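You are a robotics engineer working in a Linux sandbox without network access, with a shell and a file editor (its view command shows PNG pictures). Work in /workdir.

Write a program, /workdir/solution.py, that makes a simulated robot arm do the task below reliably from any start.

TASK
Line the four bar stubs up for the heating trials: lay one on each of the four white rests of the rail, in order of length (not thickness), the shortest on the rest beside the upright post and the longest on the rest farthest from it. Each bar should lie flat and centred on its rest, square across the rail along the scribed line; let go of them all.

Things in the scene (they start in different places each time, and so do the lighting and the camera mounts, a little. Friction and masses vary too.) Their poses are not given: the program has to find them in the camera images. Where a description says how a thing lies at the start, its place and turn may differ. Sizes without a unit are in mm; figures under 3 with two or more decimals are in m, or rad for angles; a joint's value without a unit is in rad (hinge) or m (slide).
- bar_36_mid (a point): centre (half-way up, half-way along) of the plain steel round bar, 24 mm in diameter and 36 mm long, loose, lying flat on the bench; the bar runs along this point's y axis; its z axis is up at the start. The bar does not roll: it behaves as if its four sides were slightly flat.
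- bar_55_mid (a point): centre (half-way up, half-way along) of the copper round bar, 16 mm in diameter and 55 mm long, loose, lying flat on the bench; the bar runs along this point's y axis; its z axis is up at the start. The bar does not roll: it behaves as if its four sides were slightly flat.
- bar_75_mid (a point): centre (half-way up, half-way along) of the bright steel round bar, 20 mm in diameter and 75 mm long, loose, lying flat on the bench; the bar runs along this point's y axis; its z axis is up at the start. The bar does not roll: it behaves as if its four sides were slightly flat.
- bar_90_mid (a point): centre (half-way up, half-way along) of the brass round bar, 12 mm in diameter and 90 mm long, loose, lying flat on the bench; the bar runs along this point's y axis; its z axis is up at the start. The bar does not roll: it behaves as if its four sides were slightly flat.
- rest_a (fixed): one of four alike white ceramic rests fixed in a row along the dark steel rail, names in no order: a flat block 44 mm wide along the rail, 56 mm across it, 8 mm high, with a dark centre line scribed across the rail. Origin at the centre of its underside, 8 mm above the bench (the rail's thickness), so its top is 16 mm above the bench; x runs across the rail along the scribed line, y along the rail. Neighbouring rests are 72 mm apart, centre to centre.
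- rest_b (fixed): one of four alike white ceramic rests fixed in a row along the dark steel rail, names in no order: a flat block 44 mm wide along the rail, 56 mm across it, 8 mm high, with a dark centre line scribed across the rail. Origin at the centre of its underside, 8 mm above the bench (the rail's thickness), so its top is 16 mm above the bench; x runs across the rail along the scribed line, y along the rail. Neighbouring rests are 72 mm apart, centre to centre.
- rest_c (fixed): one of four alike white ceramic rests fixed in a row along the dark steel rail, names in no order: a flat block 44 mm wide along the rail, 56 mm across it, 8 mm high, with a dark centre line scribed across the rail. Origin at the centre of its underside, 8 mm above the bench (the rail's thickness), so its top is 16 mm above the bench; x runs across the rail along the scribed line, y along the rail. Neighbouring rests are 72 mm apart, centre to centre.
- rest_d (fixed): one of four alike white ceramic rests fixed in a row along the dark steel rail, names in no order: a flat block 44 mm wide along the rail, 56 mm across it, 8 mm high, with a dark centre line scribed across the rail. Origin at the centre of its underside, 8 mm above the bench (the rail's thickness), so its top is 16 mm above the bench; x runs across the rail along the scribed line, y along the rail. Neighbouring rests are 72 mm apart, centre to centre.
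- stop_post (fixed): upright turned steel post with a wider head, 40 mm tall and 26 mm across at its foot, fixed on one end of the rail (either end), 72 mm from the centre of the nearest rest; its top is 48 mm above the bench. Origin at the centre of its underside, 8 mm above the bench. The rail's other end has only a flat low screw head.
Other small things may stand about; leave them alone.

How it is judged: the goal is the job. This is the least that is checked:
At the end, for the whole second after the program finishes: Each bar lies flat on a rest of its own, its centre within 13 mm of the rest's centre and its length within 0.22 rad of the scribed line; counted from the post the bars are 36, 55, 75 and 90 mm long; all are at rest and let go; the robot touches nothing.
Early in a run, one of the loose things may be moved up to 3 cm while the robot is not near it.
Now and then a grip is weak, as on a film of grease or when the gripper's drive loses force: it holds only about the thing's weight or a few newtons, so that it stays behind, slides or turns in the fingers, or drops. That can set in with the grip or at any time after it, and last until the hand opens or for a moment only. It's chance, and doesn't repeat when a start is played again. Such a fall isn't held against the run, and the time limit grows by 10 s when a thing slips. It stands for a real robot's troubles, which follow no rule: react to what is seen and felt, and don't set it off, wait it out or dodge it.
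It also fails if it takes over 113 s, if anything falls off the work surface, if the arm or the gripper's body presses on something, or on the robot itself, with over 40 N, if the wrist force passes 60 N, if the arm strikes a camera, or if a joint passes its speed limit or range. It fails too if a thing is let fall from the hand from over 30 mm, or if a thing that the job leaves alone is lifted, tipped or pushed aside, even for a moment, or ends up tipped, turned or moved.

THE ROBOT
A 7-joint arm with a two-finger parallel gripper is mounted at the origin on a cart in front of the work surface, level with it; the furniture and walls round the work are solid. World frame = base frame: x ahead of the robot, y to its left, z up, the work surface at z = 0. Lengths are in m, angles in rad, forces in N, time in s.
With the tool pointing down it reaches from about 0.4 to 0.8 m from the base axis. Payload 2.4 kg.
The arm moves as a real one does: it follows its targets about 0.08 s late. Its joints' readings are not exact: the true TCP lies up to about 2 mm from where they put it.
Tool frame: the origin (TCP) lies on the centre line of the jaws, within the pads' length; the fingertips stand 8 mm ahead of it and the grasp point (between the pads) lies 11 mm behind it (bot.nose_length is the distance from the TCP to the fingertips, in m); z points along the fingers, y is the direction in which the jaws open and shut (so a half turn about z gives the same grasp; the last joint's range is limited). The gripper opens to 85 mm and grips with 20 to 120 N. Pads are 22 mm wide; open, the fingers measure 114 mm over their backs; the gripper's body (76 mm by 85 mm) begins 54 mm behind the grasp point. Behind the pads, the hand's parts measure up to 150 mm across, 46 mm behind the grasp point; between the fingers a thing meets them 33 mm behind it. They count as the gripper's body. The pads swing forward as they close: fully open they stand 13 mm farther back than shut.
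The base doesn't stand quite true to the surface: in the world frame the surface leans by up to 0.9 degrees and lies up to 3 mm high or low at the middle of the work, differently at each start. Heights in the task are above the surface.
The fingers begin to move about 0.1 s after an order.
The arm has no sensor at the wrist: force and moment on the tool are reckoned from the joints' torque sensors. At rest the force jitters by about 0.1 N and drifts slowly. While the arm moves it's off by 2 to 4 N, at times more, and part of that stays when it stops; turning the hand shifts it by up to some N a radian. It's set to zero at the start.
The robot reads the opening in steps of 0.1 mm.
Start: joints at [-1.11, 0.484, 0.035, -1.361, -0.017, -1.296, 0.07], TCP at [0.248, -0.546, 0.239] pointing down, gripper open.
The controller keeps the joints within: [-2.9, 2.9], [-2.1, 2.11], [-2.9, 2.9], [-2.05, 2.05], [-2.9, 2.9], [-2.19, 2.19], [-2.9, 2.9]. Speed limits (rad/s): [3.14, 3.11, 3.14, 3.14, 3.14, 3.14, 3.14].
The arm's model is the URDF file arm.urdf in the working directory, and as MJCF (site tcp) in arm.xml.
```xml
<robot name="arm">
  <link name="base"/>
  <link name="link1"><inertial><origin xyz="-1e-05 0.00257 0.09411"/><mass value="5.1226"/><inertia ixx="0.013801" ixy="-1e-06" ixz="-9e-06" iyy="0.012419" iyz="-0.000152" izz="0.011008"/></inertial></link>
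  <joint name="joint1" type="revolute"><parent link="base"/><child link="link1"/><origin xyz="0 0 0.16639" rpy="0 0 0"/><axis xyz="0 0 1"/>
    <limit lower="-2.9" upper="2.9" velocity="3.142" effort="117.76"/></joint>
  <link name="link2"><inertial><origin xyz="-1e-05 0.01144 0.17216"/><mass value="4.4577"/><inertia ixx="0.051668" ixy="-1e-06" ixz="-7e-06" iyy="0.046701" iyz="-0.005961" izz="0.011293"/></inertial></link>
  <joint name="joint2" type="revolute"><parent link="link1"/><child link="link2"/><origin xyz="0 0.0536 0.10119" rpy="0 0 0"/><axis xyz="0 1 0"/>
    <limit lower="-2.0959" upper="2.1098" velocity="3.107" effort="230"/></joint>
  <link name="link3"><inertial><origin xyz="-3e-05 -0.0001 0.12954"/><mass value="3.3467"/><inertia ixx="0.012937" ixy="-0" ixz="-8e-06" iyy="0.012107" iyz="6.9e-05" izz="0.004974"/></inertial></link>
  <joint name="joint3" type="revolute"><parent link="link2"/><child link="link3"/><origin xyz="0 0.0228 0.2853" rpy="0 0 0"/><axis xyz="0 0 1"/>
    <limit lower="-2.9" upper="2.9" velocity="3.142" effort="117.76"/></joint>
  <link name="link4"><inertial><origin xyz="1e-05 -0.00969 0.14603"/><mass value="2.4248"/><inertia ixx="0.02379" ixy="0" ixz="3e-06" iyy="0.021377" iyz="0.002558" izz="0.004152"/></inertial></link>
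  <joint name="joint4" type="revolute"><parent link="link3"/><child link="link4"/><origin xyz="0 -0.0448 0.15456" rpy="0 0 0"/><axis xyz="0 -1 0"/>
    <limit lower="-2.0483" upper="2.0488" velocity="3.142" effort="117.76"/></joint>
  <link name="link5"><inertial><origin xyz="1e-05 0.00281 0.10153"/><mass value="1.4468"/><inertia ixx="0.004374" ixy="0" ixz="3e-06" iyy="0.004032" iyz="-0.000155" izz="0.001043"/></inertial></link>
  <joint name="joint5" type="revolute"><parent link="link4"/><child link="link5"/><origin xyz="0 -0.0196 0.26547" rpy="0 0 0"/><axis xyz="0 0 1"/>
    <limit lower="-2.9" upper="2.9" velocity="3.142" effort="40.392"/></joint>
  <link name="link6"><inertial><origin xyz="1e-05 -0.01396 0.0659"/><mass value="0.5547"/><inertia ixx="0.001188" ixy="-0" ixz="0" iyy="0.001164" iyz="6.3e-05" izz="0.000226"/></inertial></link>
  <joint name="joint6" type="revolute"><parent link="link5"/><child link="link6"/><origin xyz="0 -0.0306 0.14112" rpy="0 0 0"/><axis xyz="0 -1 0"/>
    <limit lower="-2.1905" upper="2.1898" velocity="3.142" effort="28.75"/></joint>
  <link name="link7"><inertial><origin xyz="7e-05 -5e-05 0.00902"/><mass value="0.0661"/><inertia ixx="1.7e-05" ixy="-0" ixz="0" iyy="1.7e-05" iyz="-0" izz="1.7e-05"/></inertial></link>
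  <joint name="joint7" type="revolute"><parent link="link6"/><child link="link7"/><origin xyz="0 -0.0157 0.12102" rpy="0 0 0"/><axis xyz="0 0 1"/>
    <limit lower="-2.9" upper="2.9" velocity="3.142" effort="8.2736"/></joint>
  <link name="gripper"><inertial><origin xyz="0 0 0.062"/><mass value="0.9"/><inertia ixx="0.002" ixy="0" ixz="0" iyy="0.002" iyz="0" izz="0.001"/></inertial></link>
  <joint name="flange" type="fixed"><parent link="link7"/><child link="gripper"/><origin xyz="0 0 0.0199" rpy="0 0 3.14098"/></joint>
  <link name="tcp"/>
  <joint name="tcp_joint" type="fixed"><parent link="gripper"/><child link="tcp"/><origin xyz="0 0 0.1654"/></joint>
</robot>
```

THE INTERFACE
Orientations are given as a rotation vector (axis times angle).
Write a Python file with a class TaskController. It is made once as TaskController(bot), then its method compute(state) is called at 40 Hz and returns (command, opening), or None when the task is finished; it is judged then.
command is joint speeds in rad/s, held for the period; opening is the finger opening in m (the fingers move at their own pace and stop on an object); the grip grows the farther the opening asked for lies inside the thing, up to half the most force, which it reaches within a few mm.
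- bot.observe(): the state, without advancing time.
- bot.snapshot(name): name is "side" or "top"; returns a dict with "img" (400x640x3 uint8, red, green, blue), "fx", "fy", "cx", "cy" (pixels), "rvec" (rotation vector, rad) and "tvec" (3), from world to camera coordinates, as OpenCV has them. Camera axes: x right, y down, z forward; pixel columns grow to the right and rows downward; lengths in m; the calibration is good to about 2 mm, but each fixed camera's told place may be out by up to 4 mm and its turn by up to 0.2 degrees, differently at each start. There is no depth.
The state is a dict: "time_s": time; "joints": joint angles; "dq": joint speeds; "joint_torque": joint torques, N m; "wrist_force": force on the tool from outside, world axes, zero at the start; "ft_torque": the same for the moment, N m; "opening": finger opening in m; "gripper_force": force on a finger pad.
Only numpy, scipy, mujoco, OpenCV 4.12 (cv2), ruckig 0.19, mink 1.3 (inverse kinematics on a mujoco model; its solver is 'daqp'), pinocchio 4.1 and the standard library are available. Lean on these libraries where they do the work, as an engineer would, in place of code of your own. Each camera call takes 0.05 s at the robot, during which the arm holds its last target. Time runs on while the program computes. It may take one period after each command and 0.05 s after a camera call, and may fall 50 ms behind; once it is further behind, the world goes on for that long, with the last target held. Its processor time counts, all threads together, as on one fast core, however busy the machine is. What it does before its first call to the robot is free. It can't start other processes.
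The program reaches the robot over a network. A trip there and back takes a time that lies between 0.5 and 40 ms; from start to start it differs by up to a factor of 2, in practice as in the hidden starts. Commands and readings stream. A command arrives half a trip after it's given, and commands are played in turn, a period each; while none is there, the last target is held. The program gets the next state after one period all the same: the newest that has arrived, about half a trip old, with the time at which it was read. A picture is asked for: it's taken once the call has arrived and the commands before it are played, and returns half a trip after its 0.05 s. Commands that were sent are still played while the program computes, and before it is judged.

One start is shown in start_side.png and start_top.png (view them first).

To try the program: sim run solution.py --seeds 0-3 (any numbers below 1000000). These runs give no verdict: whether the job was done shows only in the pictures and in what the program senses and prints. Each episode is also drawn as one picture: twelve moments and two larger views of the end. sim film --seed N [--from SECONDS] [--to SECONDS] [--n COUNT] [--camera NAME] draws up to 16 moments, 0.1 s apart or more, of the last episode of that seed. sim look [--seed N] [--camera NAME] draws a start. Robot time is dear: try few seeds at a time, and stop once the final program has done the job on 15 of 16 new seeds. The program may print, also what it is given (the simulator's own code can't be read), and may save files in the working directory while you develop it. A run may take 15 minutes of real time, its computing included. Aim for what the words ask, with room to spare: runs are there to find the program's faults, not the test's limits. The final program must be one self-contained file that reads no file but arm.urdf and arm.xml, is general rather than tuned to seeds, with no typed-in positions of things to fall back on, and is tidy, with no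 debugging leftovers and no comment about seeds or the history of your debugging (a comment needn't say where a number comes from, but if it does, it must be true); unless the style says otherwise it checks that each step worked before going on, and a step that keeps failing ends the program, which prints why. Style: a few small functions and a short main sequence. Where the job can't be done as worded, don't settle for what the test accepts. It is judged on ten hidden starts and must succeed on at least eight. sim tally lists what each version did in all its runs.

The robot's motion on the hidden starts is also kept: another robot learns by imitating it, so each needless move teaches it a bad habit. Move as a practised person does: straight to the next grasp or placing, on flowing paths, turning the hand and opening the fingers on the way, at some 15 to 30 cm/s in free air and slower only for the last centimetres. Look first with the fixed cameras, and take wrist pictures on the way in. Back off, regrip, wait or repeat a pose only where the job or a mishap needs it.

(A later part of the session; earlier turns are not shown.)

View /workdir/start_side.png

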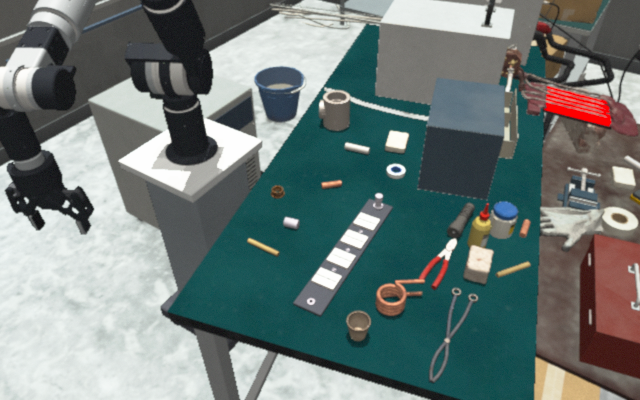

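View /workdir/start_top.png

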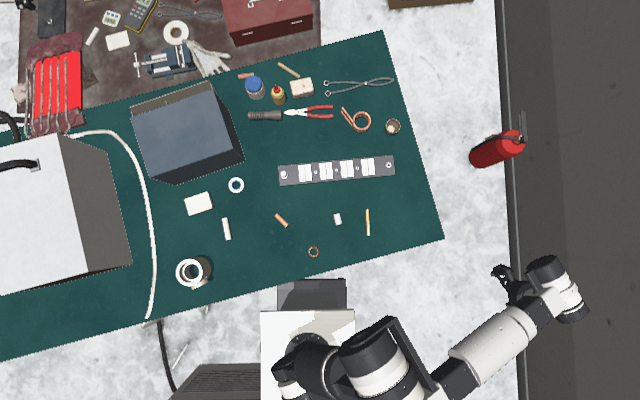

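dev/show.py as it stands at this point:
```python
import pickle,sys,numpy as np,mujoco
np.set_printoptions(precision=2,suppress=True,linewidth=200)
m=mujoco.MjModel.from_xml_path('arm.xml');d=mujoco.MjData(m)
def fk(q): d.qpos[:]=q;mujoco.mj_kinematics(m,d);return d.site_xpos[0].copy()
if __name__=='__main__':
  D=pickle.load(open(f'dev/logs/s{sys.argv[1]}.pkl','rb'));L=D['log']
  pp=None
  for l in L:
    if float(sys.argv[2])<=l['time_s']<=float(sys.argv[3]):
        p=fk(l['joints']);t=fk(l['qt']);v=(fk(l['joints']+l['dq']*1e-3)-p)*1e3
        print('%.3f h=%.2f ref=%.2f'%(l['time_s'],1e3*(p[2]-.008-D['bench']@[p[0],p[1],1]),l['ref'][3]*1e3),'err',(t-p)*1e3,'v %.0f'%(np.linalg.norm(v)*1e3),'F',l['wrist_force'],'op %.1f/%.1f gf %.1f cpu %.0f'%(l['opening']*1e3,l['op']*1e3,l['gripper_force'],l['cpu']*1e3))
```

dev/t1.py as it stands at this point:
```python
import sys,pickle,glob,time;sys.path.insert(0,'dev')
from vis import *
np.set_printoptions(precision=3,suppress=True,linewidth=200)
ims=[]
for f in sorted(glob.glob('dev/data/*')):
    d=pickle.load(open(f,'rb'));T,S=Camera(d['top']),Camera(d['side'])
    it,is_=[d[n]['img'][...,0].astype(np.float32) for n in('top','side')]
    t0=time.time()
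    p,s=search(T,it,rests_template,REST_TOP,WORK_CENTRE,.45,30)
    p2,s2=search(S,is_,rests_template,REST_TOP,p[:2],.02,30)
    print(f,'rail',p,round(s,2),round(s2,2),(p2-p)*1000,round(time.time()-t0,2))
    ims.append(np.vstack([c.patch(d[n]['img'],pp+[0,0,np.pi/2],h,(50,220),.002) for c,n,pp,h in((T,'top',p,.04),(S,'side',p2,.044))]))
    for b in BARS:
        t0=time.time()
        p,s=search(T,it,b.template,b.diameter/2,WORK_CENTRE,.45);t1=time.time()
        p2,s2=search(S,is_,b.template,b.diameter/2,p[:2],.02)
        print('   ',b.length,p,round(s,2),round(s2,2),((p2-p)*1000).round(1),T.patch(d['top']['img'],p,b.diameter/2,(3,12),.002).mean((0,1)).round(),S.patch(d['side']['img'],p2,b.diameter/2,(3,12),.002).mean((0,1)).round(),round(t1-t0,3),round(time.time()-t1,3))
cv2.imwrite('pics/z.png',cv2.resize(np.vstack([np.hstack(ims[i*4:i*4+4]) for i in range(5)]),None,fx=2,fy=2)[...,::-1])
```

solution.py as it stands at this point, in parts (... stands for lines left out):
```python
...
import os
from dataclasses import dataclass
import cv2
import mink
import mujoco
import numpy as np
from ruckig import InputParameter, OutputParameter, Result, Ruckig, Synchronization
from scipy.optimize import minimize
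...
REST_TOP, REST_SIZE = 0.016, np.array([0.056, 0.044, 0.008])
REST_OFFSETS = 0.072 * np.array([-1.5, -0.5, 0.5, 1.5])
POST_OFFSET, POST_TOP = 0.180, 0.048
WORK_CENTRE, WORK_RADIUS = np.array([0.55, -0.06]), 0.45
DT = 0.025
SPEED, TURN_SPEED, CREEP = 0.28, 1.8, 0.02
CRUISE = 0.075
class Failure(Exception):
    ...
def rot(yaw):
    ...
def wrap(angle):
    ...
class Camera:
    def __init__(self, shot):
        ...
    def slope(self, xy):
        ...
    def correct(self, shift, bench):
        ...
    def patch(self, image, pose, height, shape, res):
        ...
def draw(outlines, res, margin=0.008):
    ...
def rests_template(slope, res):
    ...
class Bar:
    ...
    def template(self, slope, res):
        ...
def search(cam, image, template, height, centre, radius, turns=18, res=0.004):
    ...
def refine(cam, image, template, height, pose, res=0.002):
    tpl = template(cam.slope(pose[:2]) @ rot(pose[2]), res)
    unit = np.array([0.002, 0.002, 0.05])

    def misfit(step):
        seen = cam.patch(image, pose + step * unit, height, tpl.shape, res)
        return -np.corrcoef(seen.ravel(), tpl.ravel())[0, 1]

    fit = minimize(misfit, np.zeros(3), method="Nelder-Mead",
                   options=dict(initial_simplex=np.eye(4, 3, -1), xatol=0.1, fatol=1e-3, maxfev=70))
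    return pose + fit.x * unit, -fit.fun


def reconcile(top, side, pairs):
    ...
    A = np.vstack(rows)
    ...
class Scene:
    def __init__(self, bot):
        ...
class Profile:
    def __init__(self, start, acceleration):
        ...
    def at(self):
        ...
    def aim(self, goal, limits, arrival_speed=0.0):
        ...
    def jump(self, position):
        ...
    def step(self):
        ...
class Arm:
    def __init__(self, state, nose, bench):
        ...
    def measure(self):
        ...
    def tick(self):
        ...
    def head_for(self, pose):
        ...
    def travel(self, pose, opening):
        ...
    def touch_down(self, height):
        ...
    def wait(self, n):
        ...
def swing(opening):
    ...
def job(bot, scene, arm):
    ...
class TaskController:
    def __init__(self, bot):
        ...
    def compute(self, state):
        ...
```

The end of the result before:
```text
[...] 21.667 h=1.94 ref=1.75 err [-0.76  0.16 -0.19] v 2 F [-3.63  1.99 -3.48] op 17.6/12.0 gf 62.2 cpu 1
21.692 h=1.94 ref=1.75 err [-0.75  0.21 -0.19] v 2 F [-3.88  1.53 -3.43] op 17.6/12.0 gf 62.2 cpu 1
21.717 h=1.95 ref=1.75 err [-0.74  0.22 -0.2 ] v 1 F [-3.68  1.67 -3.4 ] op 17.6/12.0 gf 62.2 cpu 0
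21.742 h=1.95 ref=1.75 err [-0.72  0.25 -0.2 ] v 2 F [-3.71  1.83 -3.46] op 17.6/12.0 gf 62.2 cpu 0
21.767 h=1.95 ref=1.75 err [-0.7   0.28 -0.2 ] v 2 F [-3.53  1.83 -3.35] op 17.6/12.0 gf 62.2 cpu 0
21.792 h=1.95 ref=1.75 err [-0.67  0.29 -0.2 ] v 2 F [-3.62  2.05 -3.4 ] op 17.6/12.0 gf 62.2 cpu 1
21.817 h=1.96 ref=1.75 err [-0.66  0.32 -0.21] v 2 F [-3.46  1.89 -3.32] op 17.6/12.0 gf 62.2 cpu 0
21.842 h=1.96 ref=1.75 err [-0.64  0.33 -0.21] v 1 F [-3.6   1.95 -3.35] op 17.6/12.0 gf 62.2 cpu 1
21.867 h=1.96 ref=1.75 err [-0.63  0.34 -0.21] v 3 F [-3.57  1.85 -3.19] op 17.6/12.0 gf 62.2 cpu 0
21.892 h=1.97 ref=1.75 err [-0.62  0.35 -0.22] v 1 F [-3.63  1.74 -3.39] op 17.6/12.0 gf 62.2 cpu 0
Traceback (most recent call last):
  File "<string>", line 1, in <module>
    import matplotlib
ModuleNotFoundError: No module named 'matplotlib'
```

```bash
cd /workdir; cat > dev/shots.py <<'E'
import pickle,sys,cv2,numpy as np
D=pickle.load(open(f'dev/logs/s{sys.argv[1]}.pkl','rb'))
o=[]
for n,st,s in D['shots']:
    im=s['img'][120:300,200:440] if n=='top' else s['img'][140:320,200:440]
    im=cv2.resize(im,None,fx=1.9,fy=1.9,interpolation=cv2.INTER_CUBIC);cv2.putText(im,'%s %.1f'%(n,st['time_s']),(5,20),0,.6,(255,255,0),2);o.append(im)
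while len(o)%4:o.append(o[0]*0)
cv2.imwrite('pics/z.png',np.vstack([np.hstack(o[i:i+4]) for i in range(0,len(o),4)])[...,::-1])
E
python dev/shots.py 0; python dev/show.py 0 0 30 | awk 'NR%40==0' | cut -c1-140 | awk '{print $1, $(NF-5), $(NF-4),$(NF-2)}' | paste - - - - 
```

View /workdir/pics/z.png

```text
1.258 op 34.0/34.0 0.0	2.317 op 34.0/34.0 0.0	3.317 op 9.0/4.0 61.6	4.383 op 9.0/4.0 61.6
5.383 op 9.0/4.0 61.6	6.383 op 21.1/34.0 0.0	7.500 op 37.9/38.0 0.0	8.558 op 37.9/38.0 0.0
9.558 op 13.4/8.0 63.0	10.617 op 13.4/8.0 63.0	11.617 op 13.4/8.0 63.0	12.733 op 46.0/46.0 0.0
13.792 op 46.0/46.0 0.0	14.792 op 30.2/16.0 0.0	15.858 op 23.8/16.0 12.8	16.858 op 23.8/16.0 12.8
17.858 op 28.6/46.0 0.0	18.975 op 42.0/42.0 0.0	19.975 op 42.0/42.0 0.0	21.042 op 42.0/42.0 0.0
22.100 op 17.6/12.0 62.2	23.100 op 17.6/12.0 62.2	24.100 op 17.6/12.0 62.2	25.217 op 42.0/42.0 0.0
```

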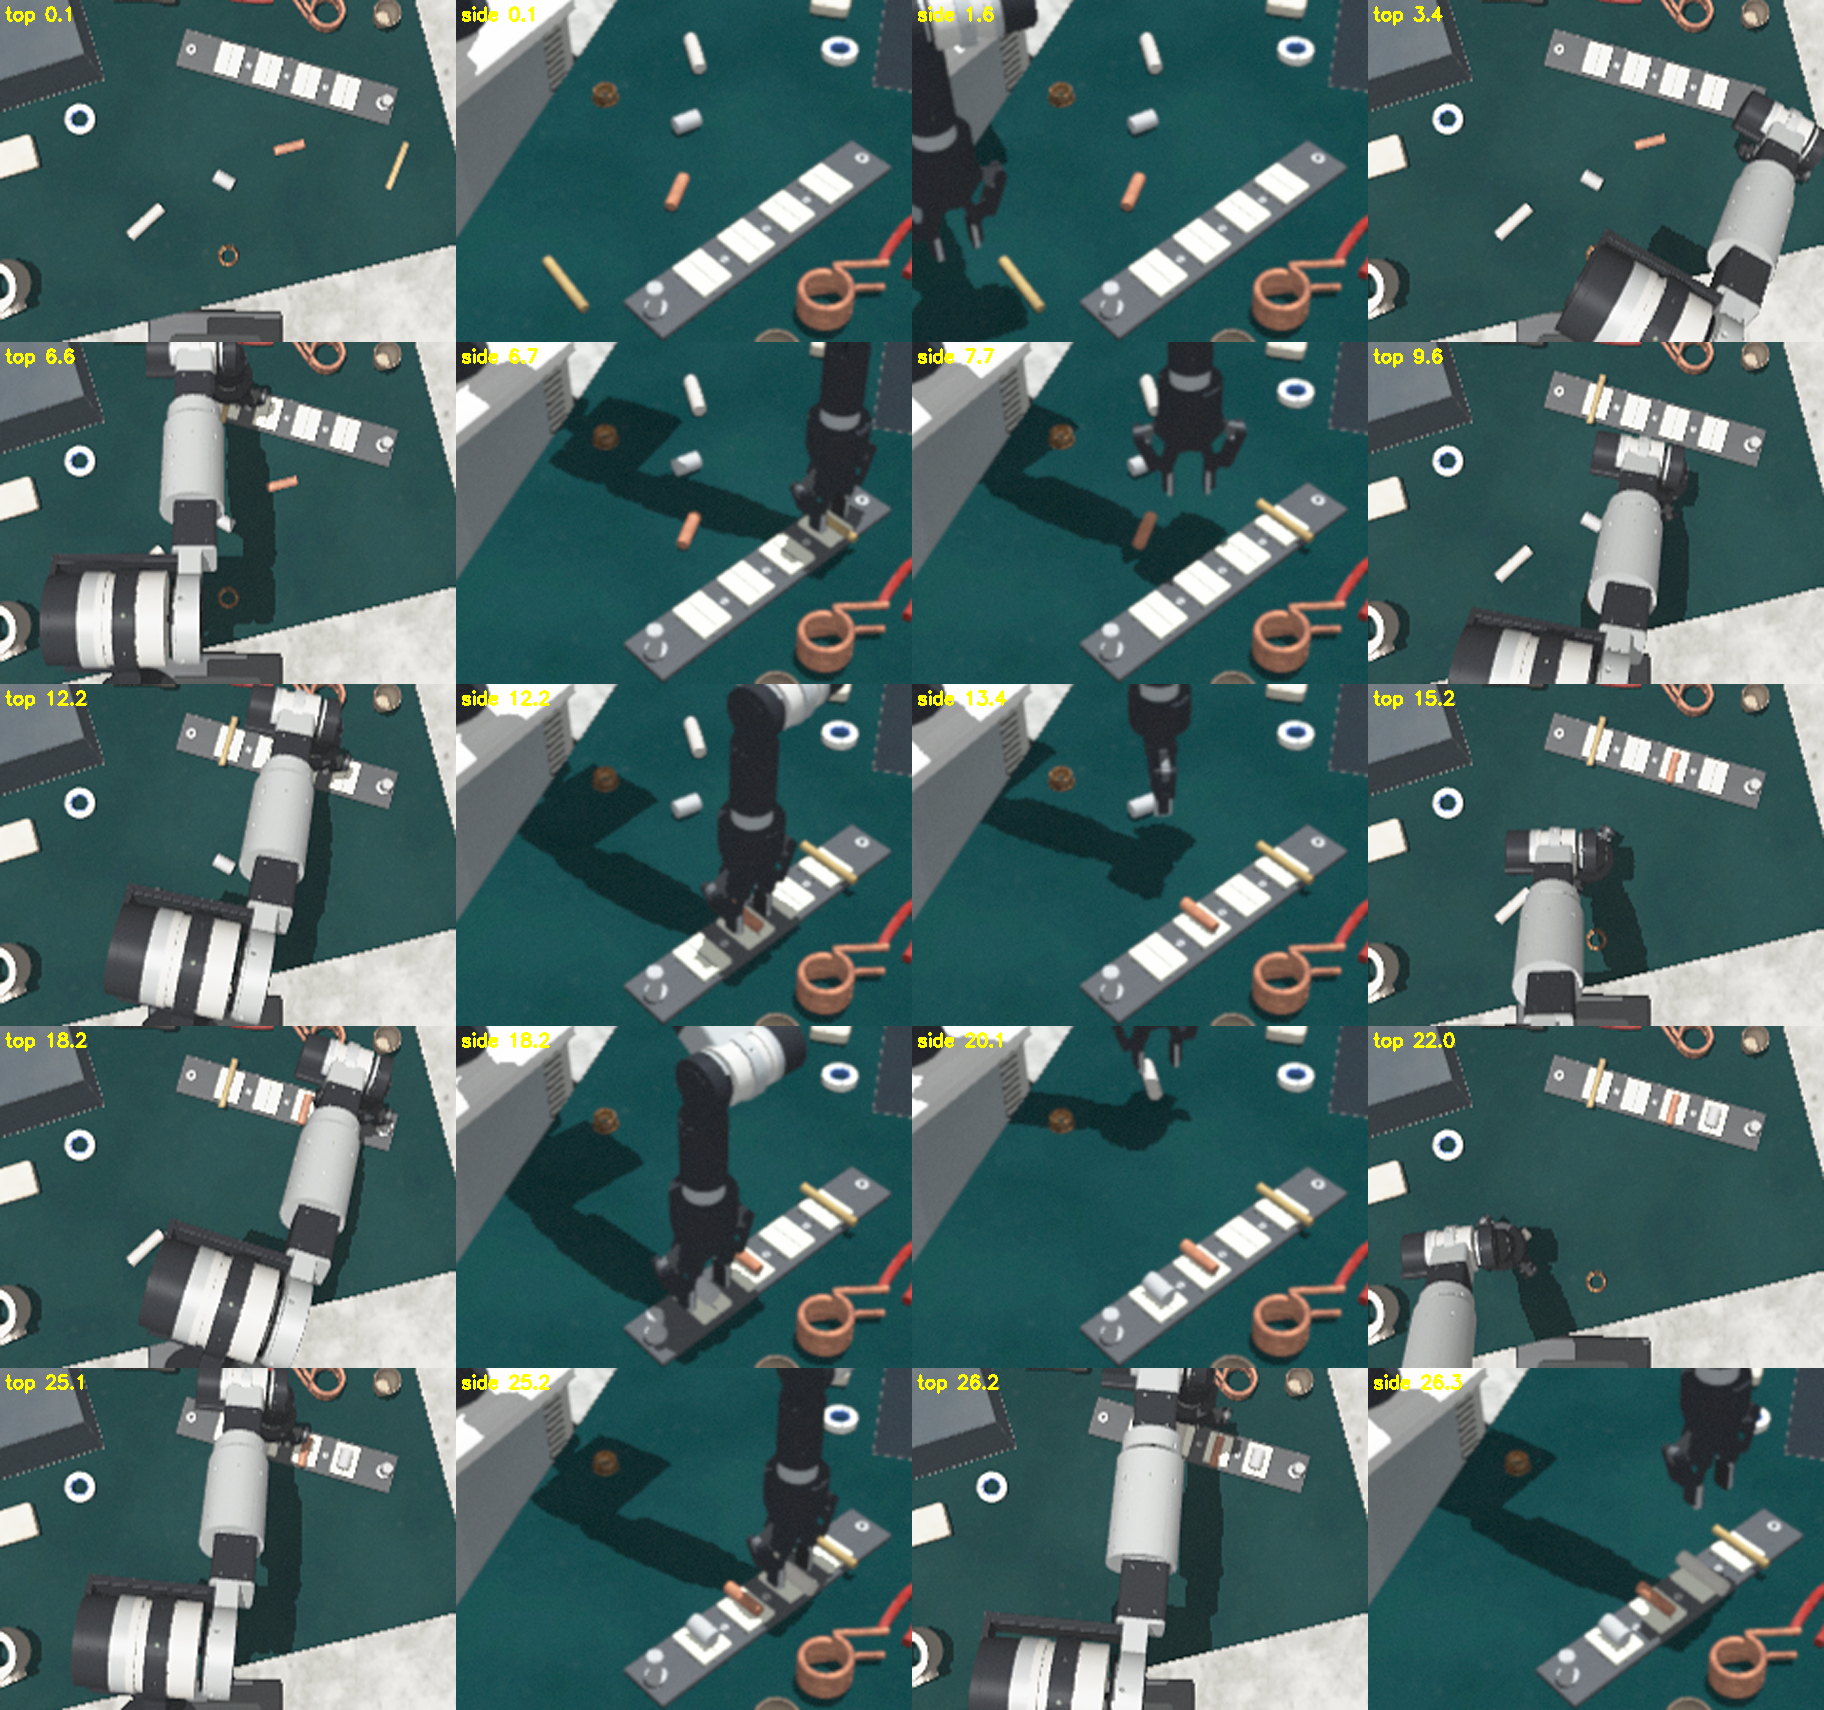

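```bash
cd /workdir; cp solution.py dev/v1.py; cat > solution.py <<'E'
"""Lay four bar stubs on the rests of the rail in order of length, the shortest beside the post.

The bars and the rail are found by matching their silhouettes in both fixed cameras. Each bar
is then gripped across its middle from above, set down on its rest and checked by camera.
A pose is (x, y, yaw); the yaw of a bar, a rest or the hand is the direction a bar runs in.
"""
import os
from dataclasses import dataclass

import cv2
import mink
import mujoco
import numpy as np
from ruckig import InputParameter, OutputParameter, Ruckig, Synchronization
from scipy.optimize import minimize

cv2.setNumThreads(1)

# The things (m)
BARS = [(0.036, 0.024, (205, 205, 208)), (0.055, 0.016, (225, 160, 125)),   # length, diameter, colour
        (0.075, 0.020, (235, 233, 228)), (0.090, 0.012, (222, 196, 135))]
REST_SIZE, REST_TOP, REST_COLOUR = np.array([0.056, 0.044, 0.008]), 0.016, (250, 250, 250)
REST_OFFSETS = 0.072 * np.array([-1.5, -0.5, 0.5, 1.5])
POST_OFFSET, POST_TOP = 0.180, 0.048
RAIL_HALF_SIZE = np.array([0.036, 0.200])

# Looking
WORK_CENTRE, WORK_RADIUS = np.array([0.52, -0.05]), 0.42    # square searched, in front of the robot
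REACH = (0.36, 0.82)
SEEN, WELL_SEEN = 0.55, 0.75                                # match scores (correlation)
SEATED_WITHIN, SEATED_TURN = 0.009, 0.15

# Moving
DT = 0.025
SPEED, TURN_SPEED = 0.27, 1.8
LIFT_SPEED, LIFT_ACCELERATION, EASE = 0.2, 1.3, 6.0         # EASE: speed per distance left, 1/s
CREEP = 0.006                                               # the arm is stiff: about 3 N per mm/s on contact
CRUISE, LOOKOUT = 0.080, 0.150                              # fingertip heights above the bench
PAD_WIDTH, FINGER_THICKNESS, JAW_MARGIN = 0.022, 0.015, 0.011
SQUEEZE = 0.010
MAX_TRIES = 5


class Failure(Exception):
    """A step that can't be made to work."""


def rot(yaw):
    c, s = np.cos(yaw), np.sin(yaw)
    return np.array([[c, -s], [s, c]])


def wrap(angle):
    """The smallest turn that has the same effect on a bar."""
    return (angle + np.pi / 2) % np.pi - np.pi / 2


def slide(pose, along, across=0.0):
    return np.r_[pose[:2] + rot(pose[2]) @ [along, across], pose[2]]


def distance(a, b):
    return np.linalg.norm(a[:2] - b[:2])


# ---------------------------------------------------------------- silhouettes

def draw(outlines, res, margin=0.008):
    """A soft-edged mask of convex outlines, centred on their origin, at `res` m per pixel."""
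    half = np.ceil((np.abs(np.vstack(outlines)).max(0) + margin) / res).astype(int)
    fine = np.zeros((2 * half[::-1] + 1) * 4, np.uint8)
    for points in outlines:
        cv2.fillConvexPoly(fine, cv2.convexHull(np.int32(np.round((points / res + half) * 4 + 1.5))), 255)
    coarse = cv2.resize(fine, None, fx=0.25, fy=0.25, interpolation=cv2.INTER_AREA)
    return cv2.GaussianBlur(np.float32(coarse) / 255, (0, 0), 0.0015 / res)


class Rests:
    """The row of four rests, matched as one shape."""
    name, colour, height = "rail", REST_COLOUR, REST_TOP - REST_SIZE[2] / 2

    def silhouette(self, slope, res):
        corners = (np.indices((2, 2, 2)).reshape(3, -1).T - 0.5) * REST_SIZE
        outline = corners[:, :2] - corners[:, 2:] * slope
        return draw([outline + [0, y] for y in REST_OFFSETS], res)


@dataclass(eq=False)
class Bar:
    length: float
    diameter: float
    colour: tuple
    pose: np.ndarray = None
    rest: np.ndarray = None
    base: float = 0.0           # height of its underside above the bench
    status: str = "loose"       # loose -> laid -> checked, or lost after a mishap
    tries: int = 0

    @property
    def name(self):
        return f"{self.length * 1000:.0f} mm bar"

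    @property
    def height(self):
        """Height of the middle of its lit part, a little above its axis."""
        return self.base + 0.6 * self.diameter

    def silhouette(self, slope, res):
        t = np.linspace(0, 2 * np.pi, 16, endpoint=False)
        disc = self.diameter / 2 * (np.outer(np.cos(t), [0, 1]) + np.outer(np.sin(t), slope))
        end = np.array([self.length / 2, 0])
        return draw([np.vstack([disc - end, disc + end])], res)

    def footprint(self):
        grid = np.mgrid[-0.5:0.5:13j, -0.5:0.5:2j].reshape(2, -1).T * [self.length, self.diameter]
        return self.pose[:2] + grid @ rot(self.pose[2]).T

    def seated(self):
        return (distance(self.pose, self.rest) < SEATED_WITHIN and abs(self.base - REST_TOP) < 0.005
                and abs(wrap(self.pose[2] - self.rest[2])) < SEATED_TURN)


# ---------------------------------------------------------------- cameras

def log_colour(colour):
    """On a log scale a shadow only adds a constant, which a correlation ignores."""
    return np.log(np.float32(colour) + 20)


class Camera:
    """A fixed camera, with its latest picture and a picture of the scene without the bars."""

    def __init__(self, bot, name):
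        self.bot, self.name = bot, name
        shot = bot.snapshot(name)
        R = cv2.Rodrigues(np.asarray(shot["rvec"], float))[0]
        K = np.array([[shot["fx"], 0, shot["cx"]], [0, shot["fy"], shot["cy"]], [0, 0, 1]])
        self.P, self.eye = K @ np.c_[R, shot["tvec"]], -R.T @ shot["tvec"]
        self.image = shot["img"]
        middle = self.patch(self.image, np.r_[WORK_CENTRE, 0], 0, (50, 30), 0.01)
        self.empty = np.full_like(self.image, np.median(middle, axis=(0, 1)))

    def snap(self):
        self.image = self.bot.snapshot(self.name)["img"]

    def slope(self, pose):
        """Sideways travel per unit of height along the ray from a place to the camera."""
        return (self.eye[:2] - pose[:2]) / self.eye[2]

    def correct(self, shift, plane):
        """From now on allow for the camera's shift and count heights from the leaning bench."""
        change = np.eye(4)
        change[:2, 3], change[2, [0, 1, 3]] = shift, plane
        self.P = self.P @ change

    def patch(self, image, pose, height, shape, res):
        """The picture laid onto a level plane, centred on a pose, with columns along its yaw."""
        M = np.zeros((4, 3))
        M[:2, :2] = rot(pose[2]) * res
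        M[:2, 2] = pose[:2] - M[:2, :2] @ ((np.array(shape[::-1]) - 1) / 2)
        M[2:, 2] = height, 1
        return cv2.warpPerspective(image, self.P @ M, shape[::-1], flags=cv2.INTER_LINEAR | cv2.WARP_INVERSE_MAP)

    def remember_without(self, bars):
        mask = np.zeros(self.image.shape[:2], np.uint8)
        for bar in bars:
            ends = [self.P @ np.r_[slide(bar.pose, s * bar.length / 2)[:2], bar.height, 1] for s in (-1, 1)]
            a, b = (np.int32(np.round(end[:2] / end[2])) for end in ends)
            cv2.line(mask, a, b, 1, int(bar.diameter * 400) + 4)
        self.empty = cv2.inpaint(self.image, mask, 3, cv2.INPAINT_TELEA)

    def change(self, thing, pose, shape, res):
        """How a patch differs from the empty scene, and how it would if the thing covered it."""
        empty, seen = (log_colour(self.patch(im, pose, thing.height, shape, res)) for im in (self.empty, self.image))
        return seen - empty, log_colour(thing.colour) - empty

    def score(self, thing, pose, mask=None, res=0.002):
        if mask is None:
            mask = thing.silhouette(self.slope(pose) @ rot(pose[2]), res)
        seen, covered = self.change(thing, pose, mask.shape, res)
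        return float(cv2.matchTemplate(seen, covered * mask[..., None], cv2.TM_CCOEFF_NORMED)[0, 0])

    def refine(self, thing, pose, res=0.002):
        """The best-matching pose near a guess, and its score."""
        mask = thing.silhouette(self.slope(pose) @ rot(pose[2]), res)
        unit = np.array([0.003, 0.003, 0.06])
        fit = minimize(lambda step: -self.score(thing, pose + step * unit, mask, res), np.zeros(3),
                       method="Nelder-Mead",
                       options=dict(initial_simplex=np.eye(4, 3, -1), xatol=0.08, fatol=2e-3, maxfev=70))
        return pose + fit.x * unit, -fit.fun

    def search(self, thing, centre, radius, res=0.004, turns=18):
        """The best-matching pose at any yaw around a place, and its score."""
        size = 2 * int((radius + 0.06) / res) + 1
        seen, covered = self.change(thing, np.r_[centre[:2], 0], (size, size), res)
        cover = np.clip((seen * covered).sum(2) / ((covered ** 2).sum(2) + 0.1), 0, 1.2)
        middle, best = (size - 1) / 2, (-np.inf, None)
        for yaw in np.arange(turns) * np.pi / turns:
            mask = thing.silhouette(self.slope(centre) @ rot(yaw), res)
            turned = cv2.warpAffine(cover, cv2.getRotationMatrix2D((middle, middle), np.degrees(yaw), 1), (size, size))
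            match = cv2.matchTemplate(turned, mask, cv2.TM_CCOEFF)
            _, value, _, at = cv2.minMaxLoc(match)
            if value / mask.sum() > best[0]:
                offset = (np.array(at) + (np.array(mask.shape[::-1]) - 1) / 2 - middle) * res
                best = value / mask.sum(), slide(np.r_[centre[:2], yaw], *offset)
        return self.refine(thing, best[1])
E
cat > dev/t2.py <<'E'
import sys,pickle,glob,time;sys.path.insert(0,'.')
from solution import *
np.set_printoptions(precision=3,suppress=True,linewidth=200)
class Bot:
    def __init__(s,d): s.d=d
    def snapshot(s,n): return s.d[n]
for f in sorted(glob.glob('dev/data/*')):
    d=pickle.load(open(f,'rb'));T,S=Camera(Bot(d),'top'),Camera(Bot(d),'side')
    o=[];t0=time.time()
    for b in [Rests()]+[Bar(*b) for b in BARS]:
        p,s=T.search(b,WORK_CENTRE,WORK_RADIUS,*((.008,30) if b.name=='rail' else (.005,18)))
        p2,s2=S.refine(b,p)
        o.append('%s %.2f %.2f %s'%(p[:2],s,s2,((p2-p)[:2]*1000).round(0)))
    print(f[9:13],' | '.join(o),round(time.time()-t0,2))
E
OMP_NUM_THREADS=1 python dev/t2.py
```

```text
s000 [ 0.675 -0.131] 0.89 0.88 [-6.  6.] | [ 0.485 -0.018] 0.99 0.95 [-6.  6.] | [0.834 0.033] 0.73 0.72 [-6. -0.] | [0.833 0.023] 0.85 0.77 [-4.  2.] | [0.409 0.124] 0.69 0.75 [-10.  10.] 1.02
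s001 [ 0.55 -0.07] 0.89 0.89 [ 5. -5.] | [0.421 0.221] 0.98 0.96 [ 5. -5.] | [0.408 0.154] 0.80 0.72 [-1. -2.] | [0.398 0.153] 0.98 0.96 [ 3. -5.] | [0.394 0.154] 0.71 0.69 [4. 1.] 0.98
s002 [ 0.62  -0.163] 0.92 0.88 [-0.  2.] | [ 0.429 -0.337] 0.97 0.95 [ 3. -3.] | [0.834 0.032] 0.75 0.71 [-2. -0.] | [ 0.524 -0.059] 0.98 0.96 [-1.  0.] | [ 0.524 -0.054] 0.69 0.74 [-3. -1.] 0.94
s003 [ 0.623 -0.112] 0.90 0.90 [2. 3.] | [0.534 0.154] 0.98 0.93 [ 5. -2.] | [0.831 0.03 ] 0.73 0.73 [ 2. -4.] | [0.83  0.021] 0.85 0.77 [ 3. -2.] | [0.464 0.08 ] 0.70 0.72 [2. 4.] 0.94
s004 [ 0.635 -0.201] 0.87 0.90 [1. 1.] | [0.434 0.085] 0.98 0.95 [-1.  1.] | [0.825 0.032] 0.73 0.72 [ 3. -8.] | [0.443 0.186] 0.99 0.96 [-3.  1.] | [0.441 0.188] 0.69 0.74 [-3.  5.] 0.86
s005 [ 0.626 -0.166] 0.88 0.87 [-1.  1.] | [ 0.487 -0.102] 0.98 0.94 [-2.  1.] | [0.829 0.033] 0.73 0.72 [-1. -4.] | [ 0.426 -0.302] 0.98 0.97 [ 0. -2.] | [0.444 0.154] 0.98 0.95 [-6.  5.] 0.69
s006 [ 0.615 -0.197] 0.89 0.87 [1. 8.] | [0.49  0.079] 0.98 0.96 [2. 7.] | [0.832 0.032] 0.72 0.71 [ 3. -1.] | [ 0.499 -0.046] 0.99 0.97 [1. 8.] | [ 0.5   -0.044] 0.67 0.69 [-3. 10.] 0.71
s007 [ 0.682 -0.058] 0.88 0.91 [-6.  5.] | [ 0.57  -0.035] 0.98 0.90 [-6.  3.] | [ 0.389 -0.213] 0.80 0.75 [-5.  3.] | [ 0.399 -0.213] 0.98 0.96 [-5. -0.] | [ 0.397 -0.213] 0.72 0.69 [-5.  5.] 0.7
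s008 [ 0.631 -0.066] 0.88 0.93 [ 1. -2.] | [0.329 0.266] 0.97 0.94 [ 0. -4.] | [ 0.518 -0.009] 0.76 0.74 [-4.  0.] | [ 0.508 -0.009] 0.98 0.96 [ 0. -3.] | [ 0.509 -0.009] 0.68 0.74 [-2.  2.] 0.78
s009 [ 0.646 -0.028] 0.87 0.93 [-10.   1.] | [0.538 0.063] 0.98 0.95 [-10.  -0.] | [0.834 0.034] 0.73 0.73 [-6. -9.] | [0.485 0.218] 0.99 0.94 [-11.   0.] | [0.489 0.22 ] 0.68 0.67 [-19.   7.] 0.97
s010 [ 0.663 -0.13 ] 0.91 0.94 [-3.  5.] | [0.522 0.021] 0.98 0.96 [-5.  6.] | [0.83  0.034] 0.74 0.76 [-1. -2.] | [ 0.471 -0.189] 0.98 0.98 [-5.  4.] | [ 0.473 -0.19 ] 0.74 0.71 [-9.  9.] 0.94
s011 [ 0.661 -0.126] 0.91 0.94 [6. 2.] | [ 0.541 -0.014] 0.97 0.97 [ 7. -2.] | [ 0.506 -0.366] 0.80 0.76 [6. 1.] | [ 0.496 -0.366] 0.98 0.98 [ 6. -2.] | [ 0.497 -0.367] 0.71 0.73 [2. 4.] 0.95
s012 [ 0.671 -0.043] 0.87 0.89 [-6.  3.] | [0.441 0.281] 0.97 0.94 [-6. -5.] | [0.831 0.036] 0.73 0.73 [-6. -4.] | [0.506 0.007] 0.99 0.96 [-6. -1.] | [ 0.548 -0.318] 0.98 0.97 [-6.  2.] 1.06
s013 [ 0.682 -0.07 ] 0.90 0.89 [-6.  4.] | [ 0.476 -0.027] 0.98 0.96 [-8.  4.] | [ 0.446 -0.136] 0.79 0.72 [-12.   6.] | [ 0.436 -0.138] 0.99 0.96 [-9.  4.] | [ 0.439 -0.138] 0.71 0.68 [-15.  10.] 0.98
s014 [ 0.62  -0.141] 0.92 0.91 [-1. -6.] | [ 0.534 -0.174] 0.98 0.96 [ 1. -8.] | [ 0.428 -0.238] 0.78 0.76 [-2. -4.] | [ 0.43  -0.247] 0.98 0.97 [ 1. -7.] | [ 0.43  -0.251] 0.69 0.75 [-4. -1.] 0.96
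s015 [ 0.564 -0.078] 0.87 0.86 [ 1. -1.] | [0.403 0.126] 0.99 0.95 [ 1. -2.] | [0.828 0.034] 0.71 0.72 [ 1. -7.] | [ 0.377 -0.201] 0.98 0.97 [ 2. -4.] | [ 0.378 -0.202] 0.70 0.65 [-2.  1.] 0.94
s016 [ 0.639 -0.128] 0.89 0.88 [-0.  4.] | [0.442 0.273] 0.98 0.94 [ 3. -3.] | [ 0.486 -0.153] 0.77 0.77 [0. 4.] | [ 0.495 -0.158] 0.99 0.97 [0. 3.] | [ 0.498 -0.16 ] 0.69 0.74 [-5.  8.] 0.75
s017 [ 0.668 -0.112] 0.93 0.91 [ 0. -4.] | [0.426 0.083] 0.97 0.96 [ 0. -6.] | [ 0.518 -0.243] 0.80 0.75 [ 0. -6.] | [ 0.508 -0.241] 0.98 0.98 [ 1. -8.] | [ 0.511 -0.243] 0.72 0.71 [-3. -3.] 0.92
s018 [ 0.664 -0.16 ] 0.91 0.88 [-6.  4.] | [ 0.539 -0.07 ] 0.99 0.95 [-7.  3.] | [0.422 0.076] 0.77 0.72 [-9.  9.] | [0.425 0.085] 0.99 0.95 [-7.  4.] | [0.425 0.087] 0.68 0.72 [-12.   8.] 1.0
s019 [ 0.625 -0.07 ] 0.91 0.88 [-1. -5.] | [0.492 0.136] 0.97 0.96 [-1. -7.] | [ 0.456 -0.119] 0.78 0.79 [-10.  11.] | [ 0.452 -0.11 ] 0.99 0.97 [ 0. -8.] | [ 0.45  -0.107] 0.70 0.77 [-1. -8.] 1.03
```

```bash
cd /workdir; python - <<'E'
s=open('solution.py').read()
a=s.index("        middle, best = (size")
s=s[:a]+'''        middle, fits = (size - 1) / 2, []
        for yaw in np.arange(turns) * np.pi / turns:
            mask = thing.silhouette(self.slope(centre) @ rot(yaw), res)
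            turned = cv2.warpAffine(cover, cv2.getRotationMatrix2D((middle, middle), np.degrees(yaw), 1), (size, size))
            misfit, _, at, _ = cv2.minMaxLoc(cv2.matchTemplate(turned, mask, cv2.TM_SQDIFF))
            offset = (np.array(at) + (np.array(mask.shape[::-1]) - 1) / 2 - middle) * res
            fits.append((misfit / (mask ** 2).sum(), slide(np.r_[centre[:2], yaw], *offset)))
        return self.refine(thing, min(fits, key=lambda fit: fit[0])[1])
'''
s=s.replace("0, 1.2)","0, 1)")
open('solution.py','w').write(s)
E
OMP_NUM_THREADS=1 python dev/t2.py
cat > dev/t3.py <<'E'
import sys,pickle,glob,time;sys.path.insert(0,'.')
from solution import *
np.set_printoptions(precision=3,suppress=True,linewidth=200)
class Bot:
    def __init__(s,d): s.d=d
    def snapshot(s,n): return s.d[n]
D=pickle.load(open('dev/logs/s0.pkl','rb'));sh=D['shots']
b0=Bot({n:s for n,_,s in sh[:2]});C={n:Camera(b0,n) for n in('top','side')}
bars=[Bar(*b) for b in BARS]
for b,r in zip(bars,D['rests']): b.pose,_=C['top'].search(b,WORK_CENTRE,WORK_RADIUS,.005);b.rest=r
C['top'].remember_without(bars)
for b in bars: b.pose,_=C['side'].refine(b,b.pose)
C['side'].remember_without(bars)
cv2.imwrite('pics/z.png',np.vstack([c.empty for c in C.values()])[...,::-1])
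for n,st,s in sh[2:]:
    c=C[n];c.image=s['img'];o=[]
    for b in bars:
        b.base=0;t0=time.time();p,sc=c.search(b,b.pose,.04);t=time.time()-t0
        o.append('%.2f %3.0f'%(sc,distance(p,b.pose)*1e3))
    o.append('||')
    for b in bars:
        b.base=REST_TOP;p,sc=c.refine(b,b.rest);p2,sc2=c.search(b,b.rest,.04)
        o.append('%.2f %s %.2f (%.2f %.0f)'%(sc,((p-b.rest)[:2]*1e3).round(),wrap(p[2]-b.rest[2]),sc2,distance(p,p2)*1e3))
    print('%4s %4.1f'%(n,st['time_s']),' | '.join(o),round(t*1e3))
E
OMP_NUM_THREADS=1 python dev/t3.py
```

```text
s000 [ 0.675 -0.131] 0.89 0.88 [-6.  6.] | [ 0.485 -0.018] 0.99 0.95 [-6.  6.] | [ 0.545 -0.135] 0.98 0.96 [-6.  6.] | [0.411 0.122] 0.99 0.96 [-9.  8.] | [ 0.513 -0.328] 0.99 0.97 [-5.  3.] 0.88
s001 [ 0.55 -0.07] 0.89 0.89 [ 5. -5.] | [0.421 0.222] 0.98 0.96 [ 5. -6.] | [ 0.386 -0.276] 0.96 0.97 [ 2. -4.] | [0.397 0.153] 0.98 0.96 [ 3. -5.] | [ 0.429 -0.13 ] 0.99 0.97 [ 4. -5.] 0.84
s002 [ 0.62  -0.163] 0.92 0.88 [-0.  2.] | [ 0.429 -0.337] 0.96 0.95 [ 4. -3.] | [0.435 0.156] 0.94 0.91 [-4.  2.] | [ 0.524 -0.059] 0.98 0.96 [-1.  0.] | [0.491 0.249] 0.96 0.92 [-5.  4.] 0.79
s003 [ 0.623 -0.112] 0.90 0.90 [2. 3.] | [0.534 0.154] 0.98 0.93 [ 5. -2.] | [ 0.511 -0.244] 0.98 0.96 [3. 1.] | [0.462 0.082] 0.99 0.96 [ 6. -2.] | [ 0.405 -0.216] 0.98 0.96 [ 6. -1.] 0.95
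s004 [ 0.635 -0.201] 0.87 0.90 [1. 1.] | [0.434 0.085] 0.98 0.95 [-1.  1.] | [ 0.491 -0.31 ] 0.96 0.96 [-1. -1.] | [0.443 0.186] 0.99 0.96 [-3.  1.] | [ 0.434 -0.021] 0.97 0.95 [-3.  0.] 0.97
s005 [ 0.626 -0.166] 0.88 0.87 [-1.  1.] | [ 0.487 -0.102] 0.98 0.94 [-2.  1.] | [0.553 0.113] 0.97 0.94 [-6.  4.] | [ 0.426 -0.302] 0.98 0.97 [ 0. -2.] | [0.444 0.154] 0.98 0.95 [-6.  5.] 0.98
s006 [ 0.615 -0.197] 0.89 0.87 [1. 8.] | [0.49  0.079] 0.98 0.96 [2. 7.] | [0.431 0.233] 0.96 0.93 [1. 9.] | [ 0.499 -0.046] 0.99 0.97 [1. 8.] | [ 0.38  -0.315] 0.98 0.97 [-0. 10.] 0.99
s007 [ 0.682 -0.058] 0.88 0.91 [-6.  5.] | [ 0.57  -0.035] 0.98 0.90 [-6.  3.] | [0.358 0.322] 0.98 0.92 [-8.  7.] | [ 0.399 -0.213] 0.98 0.96 [-5. -0.] | [ 0.55  -0.118] 0.98 0.96 [-6.  1.] 0.99
s008 [ 0.631 -0.066] 0.88 0.93 [ 1. -2.] | [0.329 0.266] 0.97 0.94 [ 0. -4.] | [0.469 0.08 ] 0.96 0.95 [ 0. -3.] | [ 0.508 -0.009] 0.98 0.96 [ 0. -3.] | [ 0.493 -0.355] 0.98 0.97 [ 0. -2.] 0.88
s009 [ 0.646 -0.028] 0.87 0.93 [-10.   1.] | [0.538 0.063] 0.98 0.95 [-10.  -0.] | [ 0.445 -0.167] 0.97 0.96 [-10.   2.] | [0.485 0.218] 0.99 0.94 [-11.   0.] | [ 0.534 -0.286] 0.98 0.97 [-9.  1.] 1.07
s010 [ 0.663 -0.13 ] 0.91 0.94 [-3.  5.] | [0.522 0.021] 0.98 0.96 [-5.  6.] | [0.443 0.163] 0.98 0.96 [-8. 11.] | [ 0.471 -0.189] 0.98 0.98 [-5.  4.] | [ 0.447 -0.374] 0.96 0.97 [-4.  3.] 1.04
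s011 [ 0.661 -0.126] 0.91 0.94 [6. 2.] | [ 0.541 -0.013] 0.97 0.97 [ 7. -2.] | [0.504 0.078] 0.98 0.96 [ 7. -0.] | [ 0.496 -0.366] 0.98 0.98 [ 6. -2.] | [0.439 0.188] 0.97 0.96 [ 7. -1.] 1.0
s012 [ 0.671 -0.043] 0.87 0.89 [-6.  3.] | [0.441 0.282] 0.98 0.94 [-6. -5.] | [ 0.383 -0.178] 0.96 0.94 [-5. -2.] | [0.506 0.007] 0.99 0.96 [-6. -1.] | [ 0.548 -0.318] 0.98 0.97 [-6.  2.] 0.97
s013 [ 0.682 -0.07 ] 0.90 0.89 [-6.  4.] | [ 0.476 -0.027] 0.98 0.96 [-8.  4.] | [0.515 0.126] 0.98 0.94 [-9.  6.] | [ 0.436 -0.138] 0.99 0.96 [-9.  4.] | [ 0.419 -0.312] 0.98 0.95 [-8.  4.] 0.95
s014 [ 0.62  -0.141] 0.92 0.91 [-1. -6.] | [ 0.534 -0.174] 0.98 0.96 [ 1. -8.] | [0.42  0.043] 0.95 0.92 [  2. -10.] | [ 0.43  -0.247] 0.98 0.97 [ 1. -7.] | [0.493 0.149] 0.98 0.96 [  2. -10.] 1.0
s015 [ 0.564 -0.078] 0.87 0.86 [ 1. -1.] | [0.403 0.126] 0.99 0.95 [ 1. -2.] | [ 0.426 -0.377] 0.93 0.96 [ 3. -5.] | [ 0.377 -0.201] 0.98 0.97 [ 2. -4.] | [0.473 0.137] 0.98 0.95 [-0. -1.] 1.07
s016 [ 0.639 -0.128] 0.89 0.88 [-0.  4.] | [0.442 0.273] 0.98 0.94 [ 3. -3.] | [ 0.554 -0.074] 0.97 0.95 [1. 3.] | [ 0.495 -0.158] 0.99 0.97 [0. 3.] | [ 0.5   -0.287] 0.98 0.97 [-0.  4.] 0.97
s017 [ 0.668 -0.112] 0.93 0.91 [ 0. -4.] | [0.426 0.083] 0.97 0.96 [ 0. -6.] | [0.417 0.247] 0.98 0.94 [-1. -3.] | [ 0.508 -0.241] 0.98 0.98 [ 1. -8.] | [ 0.398 -0.144] 0.98 0.96 [ 2. -7.] 1.1
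s018 [ 0.664 -0.16 ] 0.91 0.88 [-6.  4.] | [ 0.539 -0.07 ] 0.99 0.95 [-7.  3.] | [ 0.461 -0.304] 0.98 0.95 [-6.  1.] | [0.425 0.085] 0.99 0.95 [-7.  4.] | [0.439 0.201] 0.98 0.94 [-10.   5.] 1.09
s019 [ 0.625 -0.07 ] 0.91 0.88 [-1. -5.] | [0.492 0.136] 0.97 0.96 [-1. -7.] | [ 0.552 -0.371] 0.97 0.96 [ 1. -8.] | [ 0.452 -0.11 ] 0.99 0.97 [ 0. -8.] | [0.445 0.006] 0.98 0.94 [ 0. -7.] 1.11
side  1.6 0.95   0 | 0.95   0 | 0.95   1 | 0.97   0 | || | -0.05 [-0.  5.] -0.02 (0.62 128) | 0.17 [-4.  8.] -0.14 (0.95 111) | 0.08 [-25.  26.] -0.02 (0.20 104) | 0.14 [4. 1.] -0.12 (0.22 86) 58
 top  3.4 0.99   9 | 0.98  17 | 0.99  12 | 0.23  58 | || | 0.07 [-1. -2.] 0.06 (0.47 121) | 0.04 [-1.  6.] -0.03 (0.98 115) | 0.09 [ 1. -0.] 0.08 (0.20 75) | 0.30 [1. 5.] 0.14 (0.18 94) 82
 top  6.6 0.80   9 | 0.94  17 | 0.49  84 | 0.34  26 | || | 0.26 [-3.  7.] 0.02 (0.25 85) | 0.17 [-3.  9.] 0.10 (0.40 86) | 0.42 [-38.   4.] 0.56 (0.54 86) | 0.57 [-16.  12.] 0.14 (0.44 92) 75
side  6.7 0.93   0 | 0.92  15 | 0.95   1 | 0.18  44 | || | 0.00 [-1.  1.] 0.04 (0.70 129) | 0.14 [-3.  7.] -0.07 (0.25 76) | 0.39 [ 30. -30.] -0.83 (0.53 85) | 0.54 [22. -6.] 0.29 (0.52 4) 65
side  7.7 0.72   9 | 0.89  15 | 0.91   2 | 0.19  45 | || | 0.30 [-78.  21.] 0.75 (0.59 69) | 0.23 [ 34. -22.] -0.28 (0.89 149) | 0.12 [10.  5.] -0.12 (0.74 69) | 0.89 [-3.  5.] -0.03 (0.88 0) 58
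 top  9.6 0.78   8 | 0.34  57 | 0.99  12 | 0.30  43 | || | 0.18 [-2.  8.] -0.04 (0.31 89) | 0.57 [-35.  24.] 0.02 (0.63 70) | 0.24 [10. -2.] -0.09 (0.60 71) | 0.95 [5. 0.] 0.00 (0.95 1) 67
 top 12.2 0.94   8 | 0.36 107 | 0.49  64 | 0.31  45 | || | 0.49 [10.  6.] 0.01 (0.48 0) | 0.56 [-32.  15.] 0.23 (0.55 96) | 0.58 [-28.   2.] 0.62 (0.55 92) | 0.95 [5. 1.] -0.00 (0.95 0) 59
side 12.2 0.95   0 | 0.61 107 | 0.95   1 | 0.25  12 | || | 0.33 [13. -8.] -0.23 (0.33 3) | 0.50 [-11.   8.] -0.08 (0.26 38) | 0.33 [ 32. -34.] 0.44 (0.73 109) | 0.87 [-3.  5.] -0.04 (0.87 0) 61
side 13.4 0.89   1 | 0.74 100 | 0.59 107 | 0.13  38 | || | 0.70 [ 6. 87.] 0.89 (0.65 25) | 0.93 [-10.   5.] -0.10 (0.93 0) | 0.14 [14.  3.] -0.17 (0.72 82) | 0.89 [-3.  5.] -0.03 (0.88 0) 71
 top 15.2 0.32  77 | 0.44  79 | 0.82  11 | 0.31  28 | || | 0.16 [-2. -4.] 0.10 (0.58 78) | 0.90 [-4.  1.] -0.00 (0.90 1) | 0.13 [-8.  4.] 0.11 (0.70 76) | 0.95 [5. 0.] 0.00 (0.95 1) 60
 top 18.2 0.46  86 | 0.56  61 | 0.98  12 | 0.48  96 | || | 0.38 [ 20. -12.] -0.07 (0.41 10) | 0.48 [-1.  3.] 0.28 (0.55 77) | 0.16 [13. -1.] 0.19 (0.55 93) | 0.95 [5. 0.] 0.00 (0.95 1) 46
side 18.2 0.76 104 | 0.68  49 | 0.50  92 | 0.33  85 | || | 0.48 [-28. -15.] 0.61 (0.36 108) | 0.32 [ 5. -1.] -0.11 (0.42 50) | 0.07 [ 8. -1.] 0.11 (0.74 75) | 0.89 [-3.  5.] -0.03 (0.88 0) 66
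side 20.1 0.79 175 | 0.87 110 | 0.88   1 | 0.22  45 | || | 0.81 [-4.  2.] -0.11 (0.65 69) | 0.93 [-10.   5.] -0.11 (0.93 0) | 0.03 [5. 4.] -0.10 (0.72 78) | 0.89 [-3.  5.] -0.03 (0.88 0) 94
 top 22.0 0.33  52 | 0.45 107 | 0.51  88 | 0.29  43 | || | 0.73 [-2.  1.] 0.00 (0.58 73) | 0.90 [-3.  1.] 0.00 (0.90 1) | 0.26 [ 9. 16.] 0.13 (0.70 59) | 0.95 [5. 1.] 0.00 (0.95 0) 67
 top 25.1 0.66  29 | 0.46  58 | 0.46  18 | 0.31  42 | || | 0.73 [-2.  1.] -0.00 (0.62 79) | 0.47 [ 2. -2.] -0.09 (0.44 8) | 0.57 [-27.   7.] 0.14 (0.50 74) | 0.53 [28. -0.] 0.10 (0.38 70) 72
side 25.2 0.46  11 | 0.70 110 | 0.28  28 | 0.20  41 | || | 0.81 [-4.  2.] -0.12 (0.59 71) | 0.89 [-11.   7.] -0.03 (0.89 0) | 0.38 [5. 3.] -0.08 (0.76 72) | 0.40 [19. -4.] 0.06 (0.40 1) 63
 top 26.2 0.54  40 | 0.46 120 | 0.47 107 | 0.35  43 | || | 0.73 [-2.  1.] -0.00 (0.33 68) | 0.82 [-3.  3.] -0.06 (0.83 0) | 0.61 [-33.   3.] 0.23 (0.60 135) | 0.58 [-15.  18.] -0.06 (0.52 68) 46
side 26.3 0.41   6 | 0.91 109 | 0.26  53 | 0.30  31 | || | 0.81 [-4.  2.] -0.13 (0.67 10) | 0.92 [-10.   7.] 0.02 (0.93 0) | 0.82 [-9. -5.] -0.45 (0.74 83) | 0.89 [-3.  5.] -0.03 (0.88 0) 106
```

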